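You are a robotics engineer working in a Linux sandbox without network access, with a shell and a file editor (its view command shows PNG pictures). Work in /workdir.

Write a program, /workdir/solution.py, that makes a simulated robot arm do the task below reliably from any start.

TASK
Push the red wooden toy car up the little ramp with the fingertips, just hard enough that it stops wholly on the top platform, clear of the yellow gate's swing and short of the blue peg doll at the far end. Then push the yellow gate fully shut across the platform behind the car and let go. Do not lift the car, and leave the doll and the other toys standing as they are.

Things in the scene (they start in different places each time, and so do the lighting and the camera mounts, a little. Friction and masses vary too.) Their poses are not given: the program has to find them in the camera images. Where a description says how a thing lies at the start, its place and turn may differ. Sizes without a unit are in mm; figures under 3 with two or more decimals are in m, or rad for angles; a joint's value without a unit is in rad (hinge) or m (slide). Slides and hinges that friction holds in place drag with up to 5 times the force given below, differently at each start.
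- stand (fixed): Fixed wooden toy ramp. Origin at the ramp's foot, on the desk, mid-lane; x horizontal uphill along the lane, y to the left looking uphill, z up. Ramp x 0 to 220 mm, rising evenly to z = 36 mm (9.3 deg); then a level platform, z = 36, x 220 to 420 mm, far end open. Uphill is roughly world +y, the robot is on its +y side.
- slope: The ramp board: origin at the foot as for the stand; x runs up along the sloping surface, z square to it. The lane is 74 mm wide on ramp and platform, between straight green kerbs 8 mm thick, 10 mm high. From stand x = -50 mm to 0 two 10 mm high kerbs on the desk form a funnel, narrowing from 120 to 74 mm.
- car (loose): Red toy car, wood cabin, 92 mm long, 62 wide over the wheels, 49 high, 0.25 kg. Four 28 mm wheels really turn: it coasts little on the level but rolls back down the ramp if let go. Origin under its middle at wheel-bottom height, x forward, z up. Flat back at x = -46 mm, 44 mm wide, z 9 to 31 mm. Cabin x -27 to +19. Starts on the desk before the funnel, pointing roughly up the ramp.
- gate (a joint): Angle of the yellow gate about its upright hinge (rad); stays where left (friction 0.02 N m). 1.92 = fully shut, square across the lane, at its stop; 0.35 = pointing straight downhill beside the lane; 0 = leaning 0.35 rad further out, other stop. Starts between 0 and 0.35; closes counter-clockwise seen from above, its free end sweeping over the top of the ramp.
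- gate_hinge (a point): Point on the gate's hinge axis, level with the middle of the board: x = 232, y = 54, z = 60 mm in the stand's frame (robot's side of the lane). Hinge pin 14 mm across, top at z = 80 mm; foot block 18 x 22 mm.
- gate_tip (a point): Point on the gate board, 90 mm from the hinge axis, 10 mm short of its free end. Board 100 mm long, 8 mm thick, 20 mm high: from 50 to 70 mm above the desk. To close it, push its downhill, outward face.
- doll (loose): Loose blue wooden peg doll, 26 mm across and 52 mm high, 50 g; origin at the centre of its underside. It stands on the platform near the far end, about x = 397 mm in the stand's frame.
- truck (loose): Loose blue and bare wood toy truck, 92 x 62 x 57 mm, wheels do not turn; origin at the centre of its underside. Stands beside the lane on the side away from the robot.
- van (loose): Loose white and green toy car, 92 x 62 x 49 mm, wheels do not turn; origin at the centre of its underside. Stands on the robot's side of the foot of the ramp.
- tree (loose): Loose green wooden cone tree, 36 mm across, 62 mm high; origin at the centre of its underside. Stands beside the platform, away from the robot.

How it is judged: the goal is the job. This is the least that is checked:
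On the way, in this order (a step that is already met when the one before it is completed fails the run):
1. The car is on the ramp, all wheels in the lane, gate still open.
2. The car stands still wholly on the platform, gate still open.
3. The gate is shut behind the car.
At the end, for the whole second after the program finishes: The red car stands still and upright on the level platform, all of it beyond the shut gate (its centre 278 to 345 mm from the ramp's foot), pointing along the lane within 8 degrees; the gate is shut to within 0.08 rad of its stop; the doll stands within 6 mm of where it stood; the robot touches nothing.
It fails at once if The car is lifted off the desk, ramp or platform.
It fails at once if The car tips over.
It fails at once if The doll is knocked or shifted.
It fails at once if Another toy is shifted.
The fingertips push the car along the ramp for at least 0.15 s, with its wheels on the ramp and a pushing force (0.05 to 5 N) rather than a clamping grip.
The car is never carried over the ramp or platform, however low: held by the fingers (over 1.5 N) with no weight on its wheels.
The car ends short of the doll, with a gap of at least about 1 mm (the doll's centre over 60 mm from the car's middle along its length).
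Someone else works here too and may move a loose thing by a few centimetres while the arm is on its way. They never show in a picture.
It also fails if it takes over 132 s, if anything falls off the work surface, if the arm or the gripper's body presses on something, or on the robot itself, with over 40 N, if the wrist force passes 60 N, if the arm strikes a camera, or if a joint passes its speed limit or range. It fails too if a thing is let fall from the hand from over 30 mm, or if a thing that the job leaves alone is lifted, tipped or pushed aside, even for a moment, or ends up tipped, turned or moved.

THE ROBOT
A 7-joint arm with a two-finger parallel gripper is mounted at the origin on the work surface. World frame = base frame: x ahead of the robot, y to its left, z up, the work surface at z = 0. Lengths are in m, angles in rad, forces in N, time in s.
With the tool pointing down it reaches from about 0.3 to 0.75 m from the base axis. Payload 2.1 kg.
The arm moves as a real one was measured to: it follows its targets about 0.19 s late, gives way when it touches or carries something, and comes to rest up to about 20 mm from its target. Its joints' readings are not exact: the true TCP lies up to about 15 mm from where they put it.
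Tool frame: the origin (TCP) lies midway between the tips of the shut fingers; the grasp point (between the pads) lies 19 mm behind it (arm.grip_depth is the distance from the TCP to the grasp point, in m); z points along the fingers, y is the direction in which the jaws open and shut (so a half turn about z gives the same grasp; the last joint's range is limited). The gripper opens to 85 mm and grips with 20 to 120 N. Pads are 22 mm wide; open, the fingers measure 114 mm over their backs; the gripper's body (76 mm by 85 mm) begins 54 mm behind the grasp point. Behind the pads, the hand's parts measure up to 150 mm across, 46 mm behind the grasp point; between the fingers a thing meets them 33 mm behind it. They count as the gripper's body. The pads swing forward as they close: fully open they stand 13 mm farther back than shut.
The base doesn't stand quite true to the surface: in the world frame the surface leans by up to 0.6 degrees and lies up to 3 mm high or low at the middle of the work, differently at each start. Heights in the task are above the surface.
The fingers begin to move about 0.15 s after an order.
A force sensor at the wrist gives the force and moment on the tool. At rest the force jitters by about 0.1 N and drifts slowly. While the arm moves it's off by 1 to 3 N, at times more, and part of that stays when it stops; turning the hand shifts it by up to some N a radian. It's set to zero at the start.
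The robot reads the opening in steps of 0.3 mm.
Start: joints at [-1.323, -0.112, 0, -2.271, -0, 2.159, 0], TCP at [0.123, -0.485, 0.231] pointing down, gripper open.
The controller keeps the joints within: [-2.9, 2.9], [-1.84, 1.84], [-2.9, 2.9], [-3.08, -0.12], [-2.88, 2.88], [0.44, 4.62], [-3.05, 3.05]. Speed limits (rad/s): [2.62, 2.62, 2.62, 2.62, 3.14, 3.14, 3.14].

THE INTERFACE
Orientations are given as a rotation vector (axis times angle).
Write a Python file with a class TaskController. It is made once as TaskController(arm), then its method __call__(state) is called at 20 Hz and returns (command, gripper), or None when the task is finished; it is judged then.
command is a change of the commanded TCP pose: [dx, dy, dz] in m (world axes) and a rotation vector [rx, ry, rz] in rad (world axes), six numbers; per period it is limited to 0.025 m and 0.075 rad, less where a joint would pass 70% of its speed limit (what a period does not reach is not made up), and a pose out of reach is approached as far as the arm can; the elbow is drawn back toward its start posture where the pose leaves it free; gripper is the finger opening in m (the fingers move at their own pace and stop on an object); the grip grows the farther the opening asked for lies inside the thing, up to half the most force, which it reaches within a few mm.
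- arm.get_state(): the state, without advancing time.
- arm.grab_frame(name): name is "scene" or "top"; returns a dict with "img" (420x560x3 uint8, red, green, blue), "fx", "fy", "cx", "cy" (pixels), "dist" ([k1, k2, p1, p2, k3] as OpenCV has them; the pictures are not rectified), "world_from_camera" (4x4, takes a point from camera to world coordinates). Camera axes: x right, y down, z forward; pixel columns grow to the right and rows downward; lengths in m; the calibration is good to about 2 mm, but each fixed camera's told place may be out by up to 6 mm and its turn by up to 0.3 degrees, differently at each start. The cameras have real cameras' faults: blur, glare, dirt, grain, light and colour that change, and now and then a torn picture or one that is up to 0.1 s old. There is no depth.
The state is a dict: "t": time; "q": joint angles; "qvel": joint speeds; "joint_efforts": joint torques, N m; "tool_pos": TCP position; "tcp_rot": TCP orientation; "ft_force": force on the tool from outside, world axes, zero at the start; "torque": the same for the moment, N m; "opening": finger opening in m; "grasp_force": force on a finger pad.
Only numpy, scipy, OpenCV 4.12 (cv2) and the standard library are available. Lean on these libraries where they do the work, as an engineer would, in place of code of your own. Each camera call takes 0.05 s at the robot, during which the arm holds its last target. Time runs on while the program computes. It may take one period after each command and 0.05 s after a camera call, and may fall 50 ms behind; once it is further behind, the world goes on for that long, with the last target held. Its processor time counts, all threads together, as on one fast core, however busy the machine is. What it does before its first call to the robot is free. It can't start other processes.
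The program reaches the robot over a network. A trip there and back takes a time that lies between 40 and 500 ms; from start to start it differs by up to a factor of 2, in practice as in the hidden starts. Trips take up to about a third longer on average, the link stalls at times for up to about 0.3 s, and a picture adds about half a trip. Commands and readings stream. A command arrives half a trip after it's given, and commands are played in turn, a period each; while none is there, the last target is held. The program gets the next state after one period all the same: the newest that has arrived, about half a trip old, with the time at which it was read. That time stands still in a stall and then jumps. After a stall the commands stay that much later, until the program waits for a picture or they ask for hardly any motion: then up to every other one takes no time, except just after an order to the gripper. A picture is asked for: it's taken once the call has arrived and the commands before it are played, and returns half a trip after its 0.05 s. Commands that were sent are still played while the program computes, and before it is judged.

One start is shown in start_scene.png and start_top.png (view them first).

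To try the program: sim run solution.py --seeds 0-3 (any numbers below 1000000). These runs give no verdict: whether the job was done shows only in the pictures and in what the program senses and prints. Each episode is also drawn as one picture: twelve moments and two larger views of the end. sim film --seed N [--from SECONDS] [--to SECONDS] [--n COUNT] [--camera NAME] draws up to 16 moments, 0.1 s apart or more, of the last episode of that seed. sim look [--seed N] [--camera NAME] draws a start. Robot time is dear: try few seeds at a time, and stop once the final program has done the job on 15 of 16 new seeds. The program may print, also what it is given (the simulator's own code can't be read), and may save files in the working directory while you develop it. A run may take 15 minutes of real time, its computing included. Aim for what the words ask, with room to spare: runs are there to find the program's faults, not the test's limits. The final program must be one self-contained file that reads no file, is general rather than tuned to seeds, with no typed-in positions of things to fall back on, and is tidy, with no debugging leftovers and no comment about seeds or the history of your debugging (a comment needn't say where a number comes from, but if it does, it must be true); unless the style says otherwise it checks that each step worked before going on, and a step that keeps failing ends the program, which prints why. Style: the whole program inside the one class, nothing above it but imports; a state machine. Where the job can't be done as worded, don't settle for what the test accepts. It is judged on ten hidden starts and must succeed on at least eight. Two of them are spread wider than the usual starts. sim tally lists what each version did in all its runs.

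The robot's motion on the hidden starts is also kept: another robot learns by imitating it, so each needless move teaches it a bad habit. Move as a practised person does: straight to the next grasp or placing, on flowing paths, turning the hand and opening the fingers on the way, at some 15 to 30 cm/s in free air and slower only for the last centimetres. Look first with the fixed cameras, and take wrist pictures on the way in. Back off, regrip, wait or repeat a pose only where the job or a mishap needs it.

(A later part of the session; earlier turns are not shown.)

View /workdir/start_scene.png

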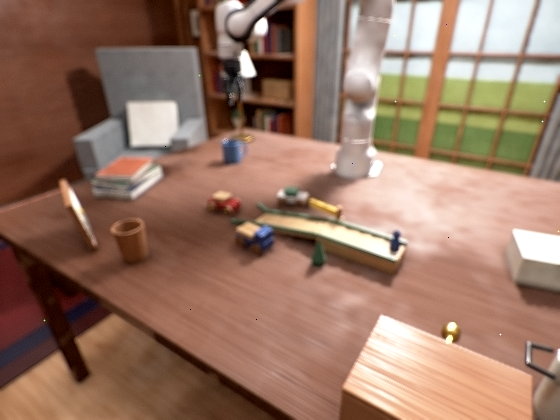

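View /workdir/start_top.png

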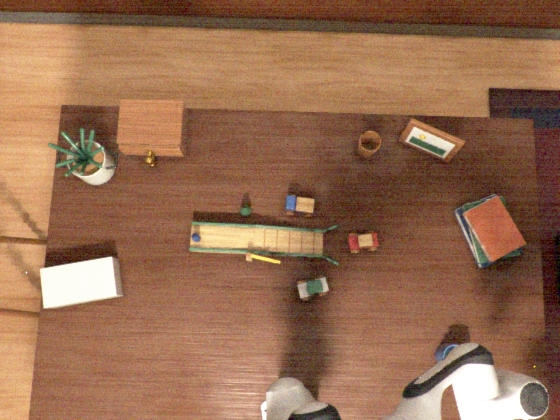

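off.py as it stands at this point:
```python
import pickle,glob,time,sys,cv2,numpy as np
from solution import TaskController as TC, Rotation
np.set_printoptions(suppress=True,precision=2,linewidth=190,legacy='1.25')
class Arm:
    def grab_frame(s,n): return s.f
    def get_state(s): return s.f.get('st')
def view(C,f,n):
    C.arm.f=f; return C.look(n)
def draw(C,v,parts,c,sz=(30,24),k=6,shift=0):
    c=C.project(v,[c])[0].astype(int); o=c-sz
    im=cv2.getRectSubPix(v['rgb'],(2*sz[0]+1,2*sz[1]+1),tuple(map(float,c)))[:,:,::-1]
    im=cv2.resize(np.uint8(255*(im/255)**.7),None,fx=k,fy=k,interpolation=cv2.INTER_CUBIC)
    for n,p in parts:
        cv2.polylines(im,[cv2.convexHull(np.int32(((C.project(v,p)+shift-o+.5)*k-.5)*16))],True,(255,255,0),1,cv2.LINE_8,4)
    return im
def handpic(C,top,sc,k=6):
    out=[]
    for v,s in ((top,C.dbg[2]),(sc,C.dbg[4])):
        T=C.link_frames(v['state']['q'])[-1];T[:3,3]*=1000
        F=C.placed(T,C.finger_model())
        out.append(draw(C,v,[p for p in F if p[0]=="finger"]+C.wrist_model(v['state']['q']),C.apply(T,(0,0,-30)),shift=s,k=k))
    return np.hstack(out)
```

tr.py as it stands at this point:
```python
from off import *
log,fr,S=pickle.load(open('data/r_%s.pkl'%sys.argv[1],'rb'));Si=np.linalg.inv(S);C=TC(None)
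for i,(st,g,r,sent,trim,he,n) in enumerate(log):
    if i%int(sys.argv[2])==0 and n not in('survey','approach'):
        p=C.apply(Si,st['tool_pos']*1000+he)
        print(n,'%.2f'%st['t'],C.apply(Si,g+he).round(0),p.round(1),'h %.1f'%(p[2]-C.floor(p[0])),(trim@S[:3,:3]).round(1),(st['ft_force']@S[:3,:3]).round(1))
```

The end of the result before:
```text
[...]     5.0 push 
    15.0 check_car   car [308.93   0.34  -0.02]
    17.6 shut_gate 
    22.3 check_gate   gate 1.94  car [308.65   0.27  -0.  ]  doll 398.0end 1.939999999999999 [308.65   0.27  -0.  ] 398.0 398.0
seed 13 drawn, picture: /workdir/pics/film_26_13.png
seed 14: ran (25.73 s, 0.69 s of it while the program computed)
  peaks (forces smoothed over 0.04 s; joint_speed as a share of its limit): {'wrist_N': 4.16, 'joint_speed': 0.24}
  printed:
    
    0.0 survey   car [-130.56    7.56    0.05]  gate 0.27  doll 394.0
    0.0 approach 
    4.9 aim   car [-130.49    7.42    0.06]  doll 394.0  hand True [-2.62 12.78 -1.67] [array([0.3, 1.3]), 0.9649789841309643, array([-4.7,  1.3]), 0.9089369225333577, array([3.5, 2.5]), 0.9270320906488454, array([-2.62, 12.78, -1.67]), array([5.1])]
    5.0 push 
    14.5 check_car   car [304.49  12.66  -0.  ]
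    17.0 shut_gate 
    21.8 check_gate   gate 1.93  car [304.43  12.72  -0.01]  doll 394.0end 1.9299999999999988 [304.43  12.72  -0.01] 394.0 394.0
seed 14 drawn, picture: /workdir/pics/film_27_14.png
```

```bash
cd /workdir; cat > t5.py <<'E'
from off import *
A=[];B=[]
for s in sys.argv[1:]:
    log,fr,S=pickle.load(open('data/r_%s.pkl'%s,'rb'))
    C=TC(Arm());C.stand=S
    g=lambda st,n,k=-1:view(C,[f for f in fr if f['step']==st and f['name']==n][k],n)
    C.backdrop={n:g('survey',n) for n in('top','scene')}
    top,sc=g('aim','top'),g('aim','scene');C.car=C.find_car(top);C.find_hand(top,sc);A.append(handpic(C,top,sc,7))
    B.append(np.hstack([draw(C,g('check_gate','top'),[],C.apply(S,(290,0,50)),(40,30),4)]+[draw(C,g('check_car','scene',k),[],C.apply(S,(270,0,60)),(40,30),4) for k in (0,1)]))
for n,L in(('z',A),('T',B)): cv2.imwrite(n+'.png',np.vstack([np.hstack(L[i:i+2]) for i in range(0,len(L),2)]))
E
OMP_NUM_THREADS=1 python3 t5.py 0 5 6 9 11 12 13 14; python3 tr.py 12 4 | grep push
```

View /workdir/T.png

View /workdir/z.png

```text
push 5.98 [-220.   19.   40.] [-222.5   20.2   39. ] h 39.0 [ 0.5 -0.2  0.3] [ 0.2  0.3 -0.1]
push 6.16 [-225.   14.   32.] [-222.5   20.2   39. ] h 39.0 [ 0.8 -0.6  0.3] [0.2 0.3 0.2]
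push 6.38 [-222.   12.   22.] [-222.5   20.2   39. ] h 39.0 [ 1.  -0.9  0.4] [0.2 0.3 0.2]
push 6.57 [-214.   10.   16.] [-223.5   19.1   38.4] h 38.4 [ 1.2 -1.1  0.3] [0.1 0.7 0.3]
push 6.77 [-203.    7.   15.] [-226.7   15.6   31. ] h 31.0 [ 1.4 -1.2  0.3] [ 0.1 -0.1  1. ]
push 6.88 [-193.    5.   15.] [-226.9   15.    23.9] h 23.9 [ 1.8 -1.5  0.5] [ 0.   0.4 -0. ]
push 7.14 [-182.    3.   15.] [-219.5   12.    12.4] h 12.4 [ 2.5 -1.9  1.4] [-0.3  0.7 -0. ]
push 7.38 [-171.    1.   15.] [-206.5    7.2   11.4] h 11.4 [ 2.7 -1.8  2.2] [0.  0.1 0.6]
push 7.58 [-160.   -1.   15.] [-195.1    3.    12.5] h 12.5 [ 2.8 -1.4  2.5] [-0.3  0.   0.5]
push 7.77 [-149.   -4.   15.] [-184.8   -0.2   13.3] h 13.3 [ 2.9 -0.8  2.6] [-0.2  0.   0. ]
push 7.98 [-139.   -6.   15.] [-172.6   -3.    14.6] h 14.6 [ 3.  -0.2  2.6] [-0.2  0.5  0.1]
push 8.18 [-128.   -8.   15.] [-162.    -4.8   15.2] h 15.2 [3.1 0.4 2.6] [-0.2 -0.  -0.3]
push 8.38 [-117.  -10.   15.] [-151.6   -6.3   15.2] h 15.2 [3.2 0.8 2.5] [-0.5 -0.3 -0.1]
push 8.56 [-106.  -12.   15.] [-142.1   -7.7   15.3] h 15.3 [3.3 1.2 2.5] [-0.1  0.6  0.1]
push 8.77 [-95. -12.  15.] [-130.8   -9.4   15.4] h 15.4 [3.3 1.5 2.4] [ 0.2  0.3 -0.2]
push 8.89 [-84. -11.  15.] [-124.4  -10.7   15.4] h 15.4 [3.4 1.7 2.4] [-0.6  0.3  0.2]
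push 9.18 [-73. -10.  15.] [-108.4  -12.9   15.4] h 15.4 [3.4 1.9 2.3] [-0.7 -0.4  0.3]
push 9.36 [-62. -10.  15.] [-98.1 -13.1  15.3] h 15.3 [3.4 2.  2.3] [-0.3  0.2 -0. ]
push 9.57 [-51.  -9.  15.] [-85.4 -12.   15.2] h 15.2 [3.4 2.1 2.2] [-0.1 -0.2  0.2]
push 9.77 [-40.  -8.  15.] [-75.1 -10.9  15.1] h 15.1 [3.4 2.1 2.2] [-0.4  0.2 -0.2]
push 9.97 [-29.  -7.  15.] [-64.   -9.6  14.9] h 14.9 [3.4 2.1 2.3] [-0.1  0.4 -0. ]
push 10.11 [-16.  -6.  15.] [-56.7  -8.9  14.7] h 14.7 [3.4 2.1 2.3] [-0.4  0.4 -0.5]
push 10.35 [-1. -5. 15.] [-43.5  -7.7  14.4] h 14.4 [3.4 2.  2.4] [-0.2  0.2 -0.5]
push 10.53 [17. -3. 18.] [-33.4  -6.9  14.4] h 14.4 [3.4 1.9 2.5] [-0.3  0.4  0.1]
push 10.73 [38. -1. 21.] [-22.2  -5.9  14.3] h 14.3 [3.4 1.9 2.6] [-0.9  0.4 -0.1]
push 10.96 [60. -0. 25.] [-7.1 -4.7 15.5] h 15.5 [3.4 1.8 2.6] [-0.4  0.6  0.6]
push 11.18 [81.  1. 28.] [11.1 -3.  18. ] h 16.2 [3.5 1.7 2.3] [-0.9  0.2 -0.1]
push 11.35 [103.   0.  32.] [28.5 -1.7 21.1] h 16.4 [3.5 1.7 2. ] [-0.3  0.7 -0.4]
push 11.57 [125.   0.  35.] [53.9 -0.8 25.4] h 16.6 [3.6 1.8 1.8] [-0.6  0.5  0.3]
push 11.78 [147.   0.  39.] [77.4 -0.9 29.3] h 16.7 [3.6 2.1 1.6] [-0.4  0.5 -0.6]
push 11.98 [168.   0.  43.] [101.7  -1.5  33.5] h 16.9 [3.6 2.4 1.3] [-0.8 -0.  -0.7]
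push 12.08 [189.   0.  46.] [112.9  -1.7  35.4] h 16.9 [3.7 2.7 1. ] [-0.7  0.4 -0.8]
push 12.36 [207.   0.  49.] [142.9  -1.1  40.3] h 16.9 [3.7 2.9 0.7] [-0.7 -0.2 -0.1]
push 12.57 [221.   0.  51.] [166.7   0.6  44.1] h 16.9 [3.8 2.7 0.4] [0.2 0.4 0.4]
push 12.68 [233.   0.  51.] [179.9   1.4  45.8] h 16.4 [3.8 2.4 0.3] [0.2 0.3 0.2]
push 12.97 [242.   0.  51.] [207.9   3.3  49.4] h 15.3 [3.8 1.8 0.3] [ 0.3 -0.  -0.6]
push 13.17 [249.   0.  51.] [223.4   4.7  51.3] h 15.3 [3.8 1.  0.2] [-0.1  0.1  0. ]
push 13.38 [253.   0.  51.] [235.7   5.1  51.8] h 15.8 [3.8 0.1 0.1] [-0.1  0.5  0. ]
push 13.57 [254.   0.  51.] [245.2   5.1  51.6] h 15.6 [ 3.8 -0.7 -0.1] [-0.3  0.   0.2]
push 13.78 [254.   0.  51.] [253.2   4.5  51.4] h 15.4 [ 3.8 -1.3 -0.1] [-0.2  0.4  0.1]
```

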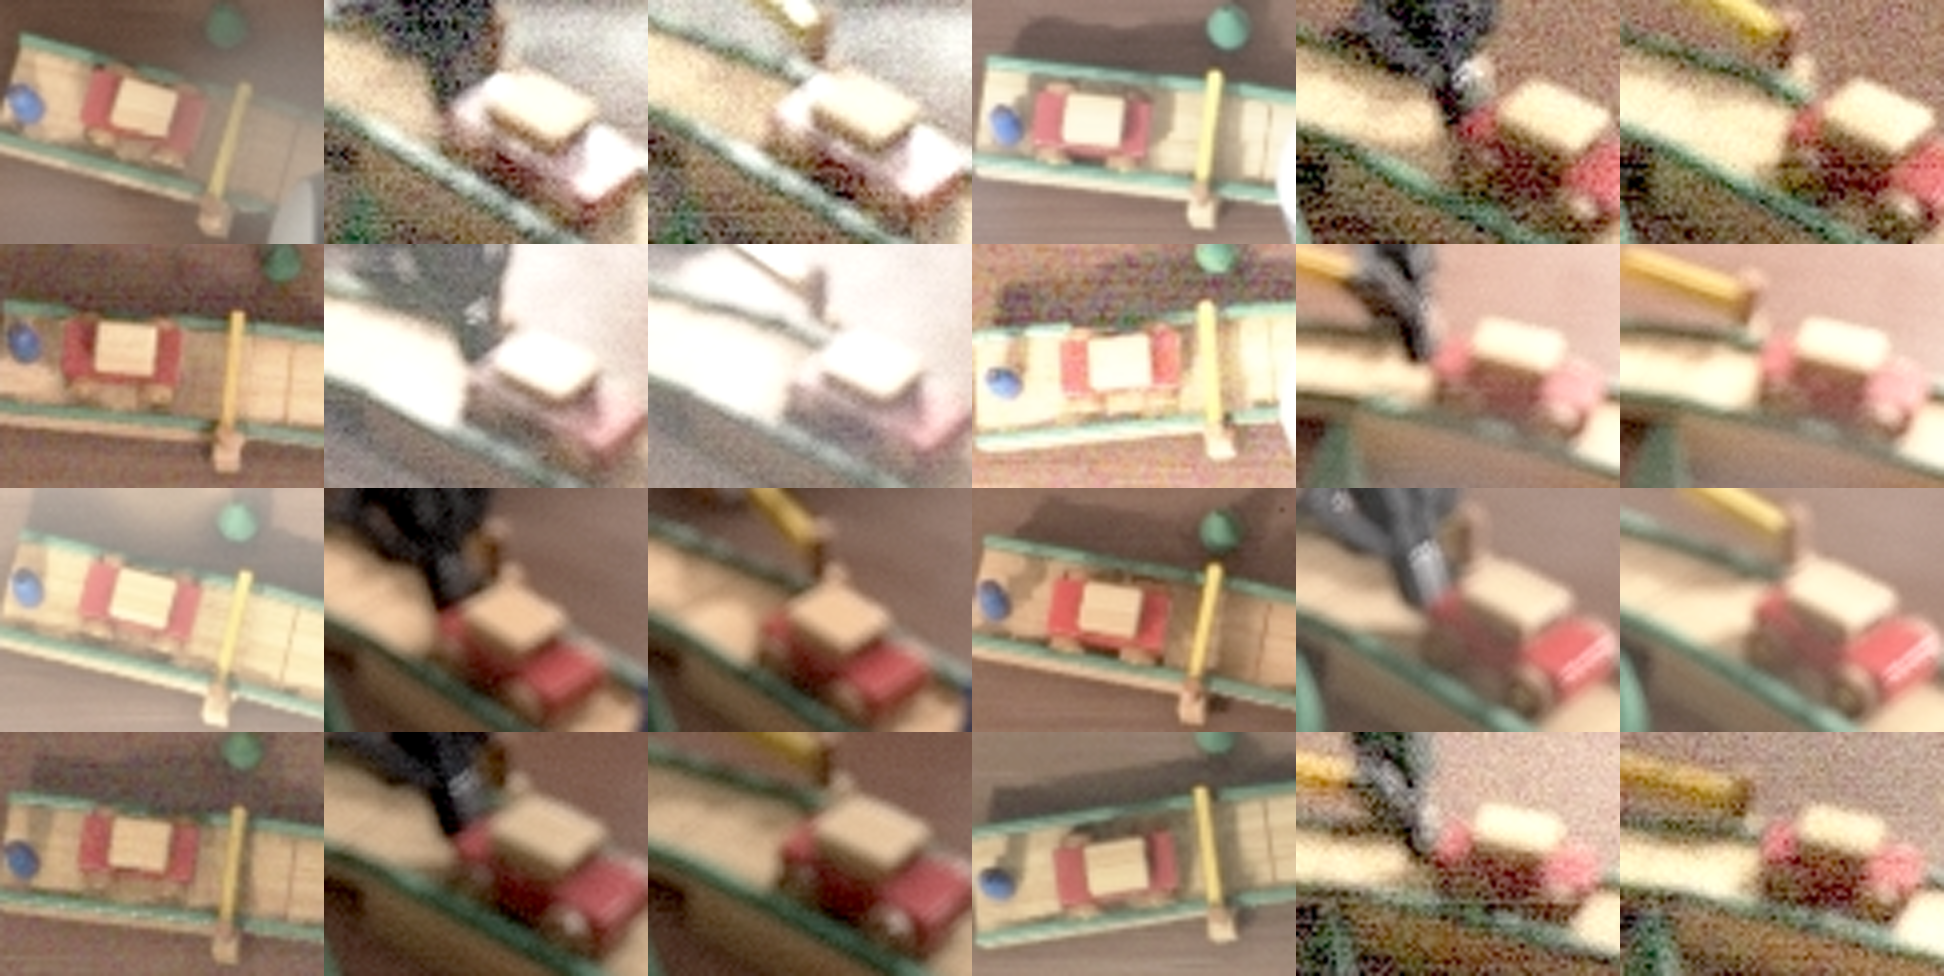

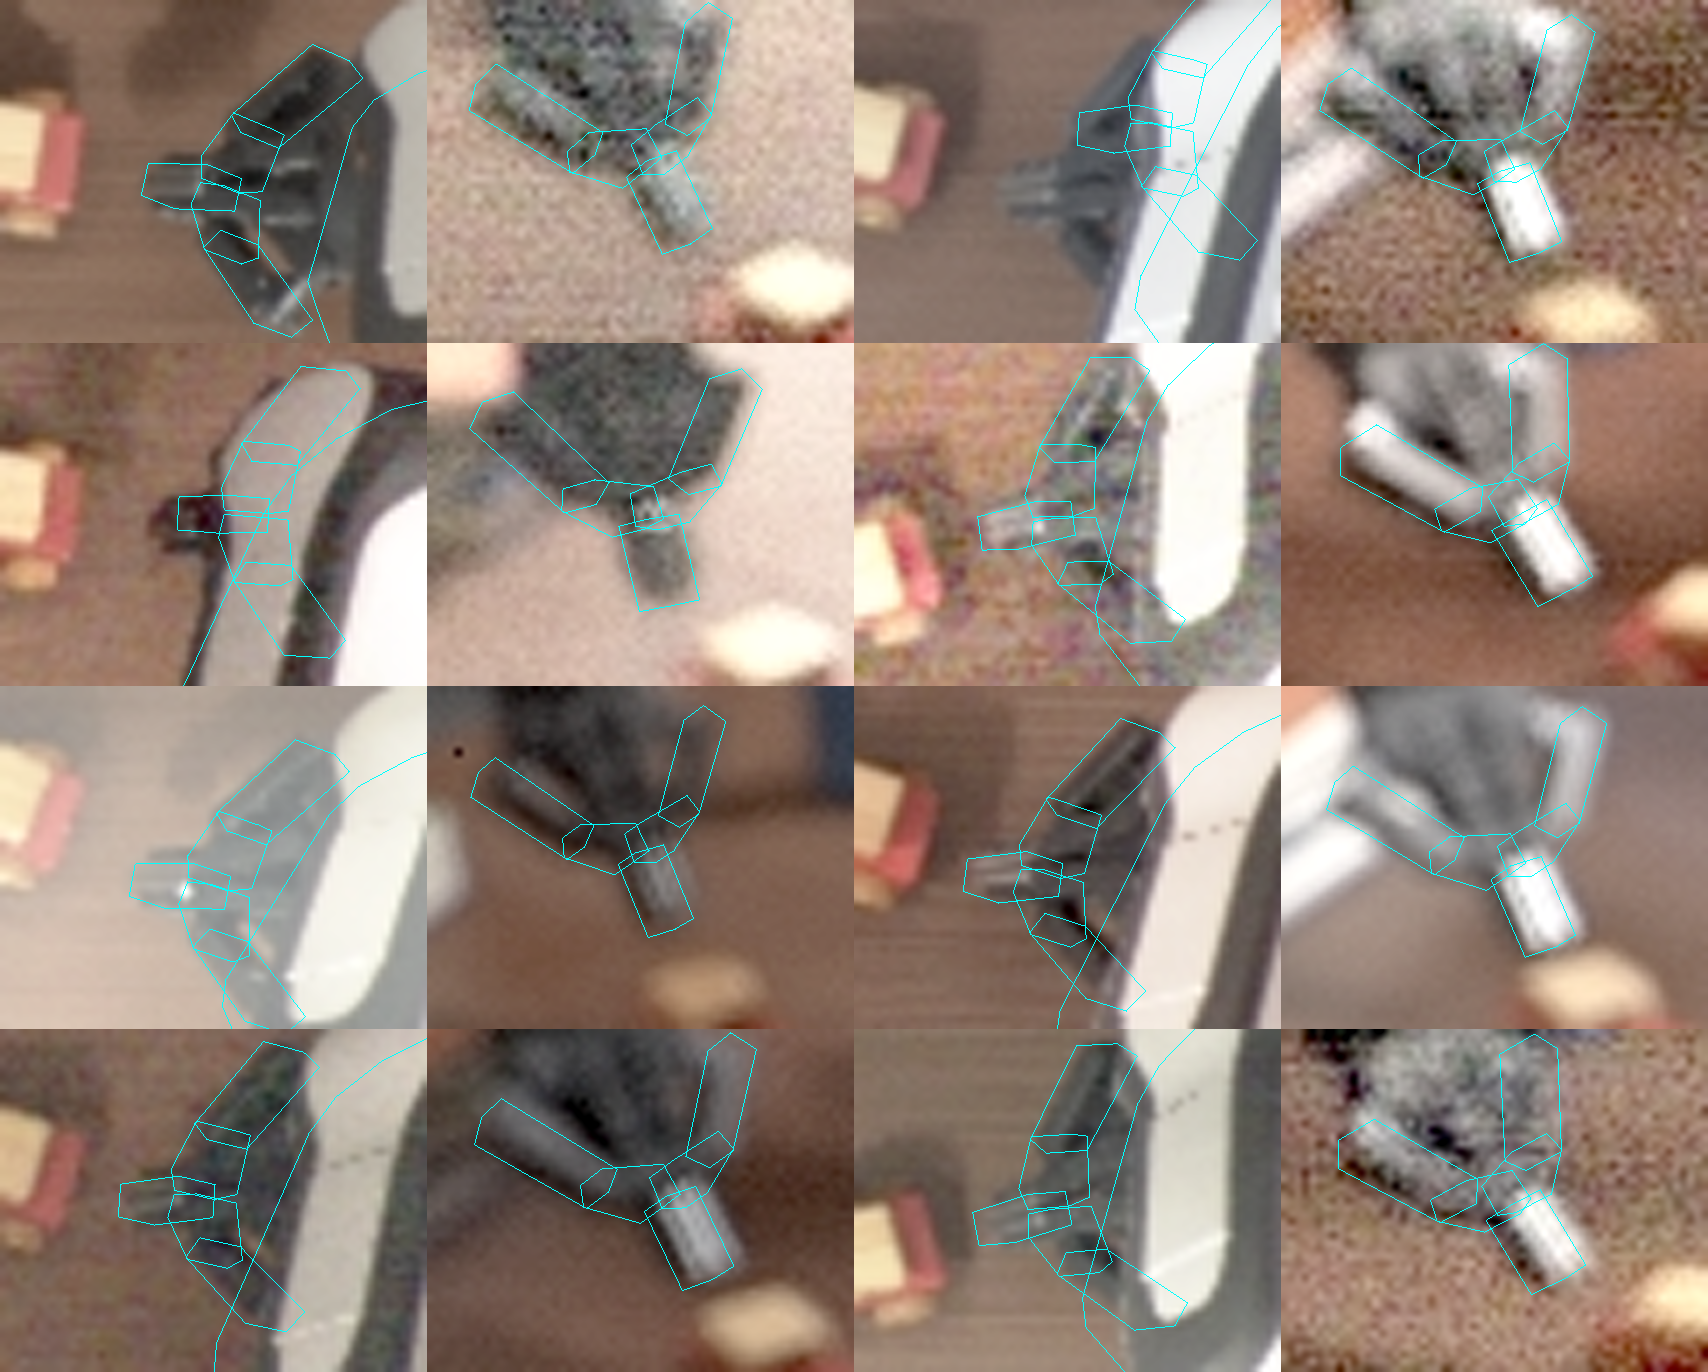

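```bash
cd /workdir; cat > t6.py <<'E'
from off import *
def plan(C,v,T,xs,ys,zf,k=3):
    gx,gy=np.meshgrid(np.arange(*xs,1/k),np.arange(*ys,1/k))
    px=C.project(v,C.apply(T,np.dstack([gx,gy,zf(gx)]))).reshape(*gx.shape,2).astype('f')
    return cv2.remap(v['rgb'],px,None,cv2.INTER_CUBIC)[:,:,::-1].astype(float)
P=[];Q=[]
for f in sorted(glob.glob('data/p_*.pkl')):
    st,fr=pickle.load(open(f,'rb'));C=TC(Arm());top=view(C,fr[0],'top');C.find_stand(top);c=C.find_car(top)
    print(C.stand[:2,3],c,C.find_gate(top),C.find_doll(top))
    P.append(plan(C,top,C.stand,(-70,440),(-80,80),lambda x:C.floor(x)+10))
    Q.append(plan(C,top,C.stand@C.pose(*c),(-70,70),(-50,50),lambda x:0*x+31))
def mark(m):
    m=np.uint8(m).copy()
    for y in(-45,-37,37,45): m[(y+80)*3,::8]=(255,0,255)
    for x in(-50,0,220,232,420): m[::8,(x+70)*3]=(255,0,255)
    return m
q=np.uint8(np.mean(Q,0))
for y in(-22,22): q[(y+50)*3,::8]=255
for x in(-46,46): q[::8,(x+70)*3]=255
cv2.imwrite('z.png',np.vstack([mark(np.mean(P,0)),mark(P[0]),np.pad(q,((0,0),(0,1530-420),(0,0)))]))
E
OMP_NUM_THREADS=1 python3 t6.py
```

View /workdir/z.png

```text
[566.86 -26.7 ] [-151.43   -1.55   -0.04] 0.21999999999999983 394.0
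[570.03 -16.6 ] [-120.32   14.96    0.09] 0.029999999999999943 396.0
[553.57 -81.59] [-134.49   11.2    -0.19] 0.19999999999999982 394.0
[576.03 -41.38] [-167.83    2.71   -0.15] 0.18999999999999986 396.0
[591.92 -40.06] [-129.51    1.11   -0.14] 0.2699999999999998 398.0
[660.28 -88.6 ] [-169.89    1.3    -0.19] 0.12999999999999987 392.0
[ 680.77 -156.7 ] [-107.01    6.33   -0.06] 0.1099999999999999 398.0
[454.17  42.48] [-153.11   13.95    0.13] -0.040000000000000036 396.0
[540.17  25.82] [-115.82   -0.08   -0.06] 0.00999999999999994 392.0
[507.63   8.78] [-126.2    15.39    0.15] 0.16999999999999985 392.0
[ 507.05 -172.  ] [-139.18   -5.98    0.13] 0.2599999999999998 394.0
[ 569.44 -151.9 ] [-162.82   17.64   -0.16] -0.01000000000000005 398.0
```

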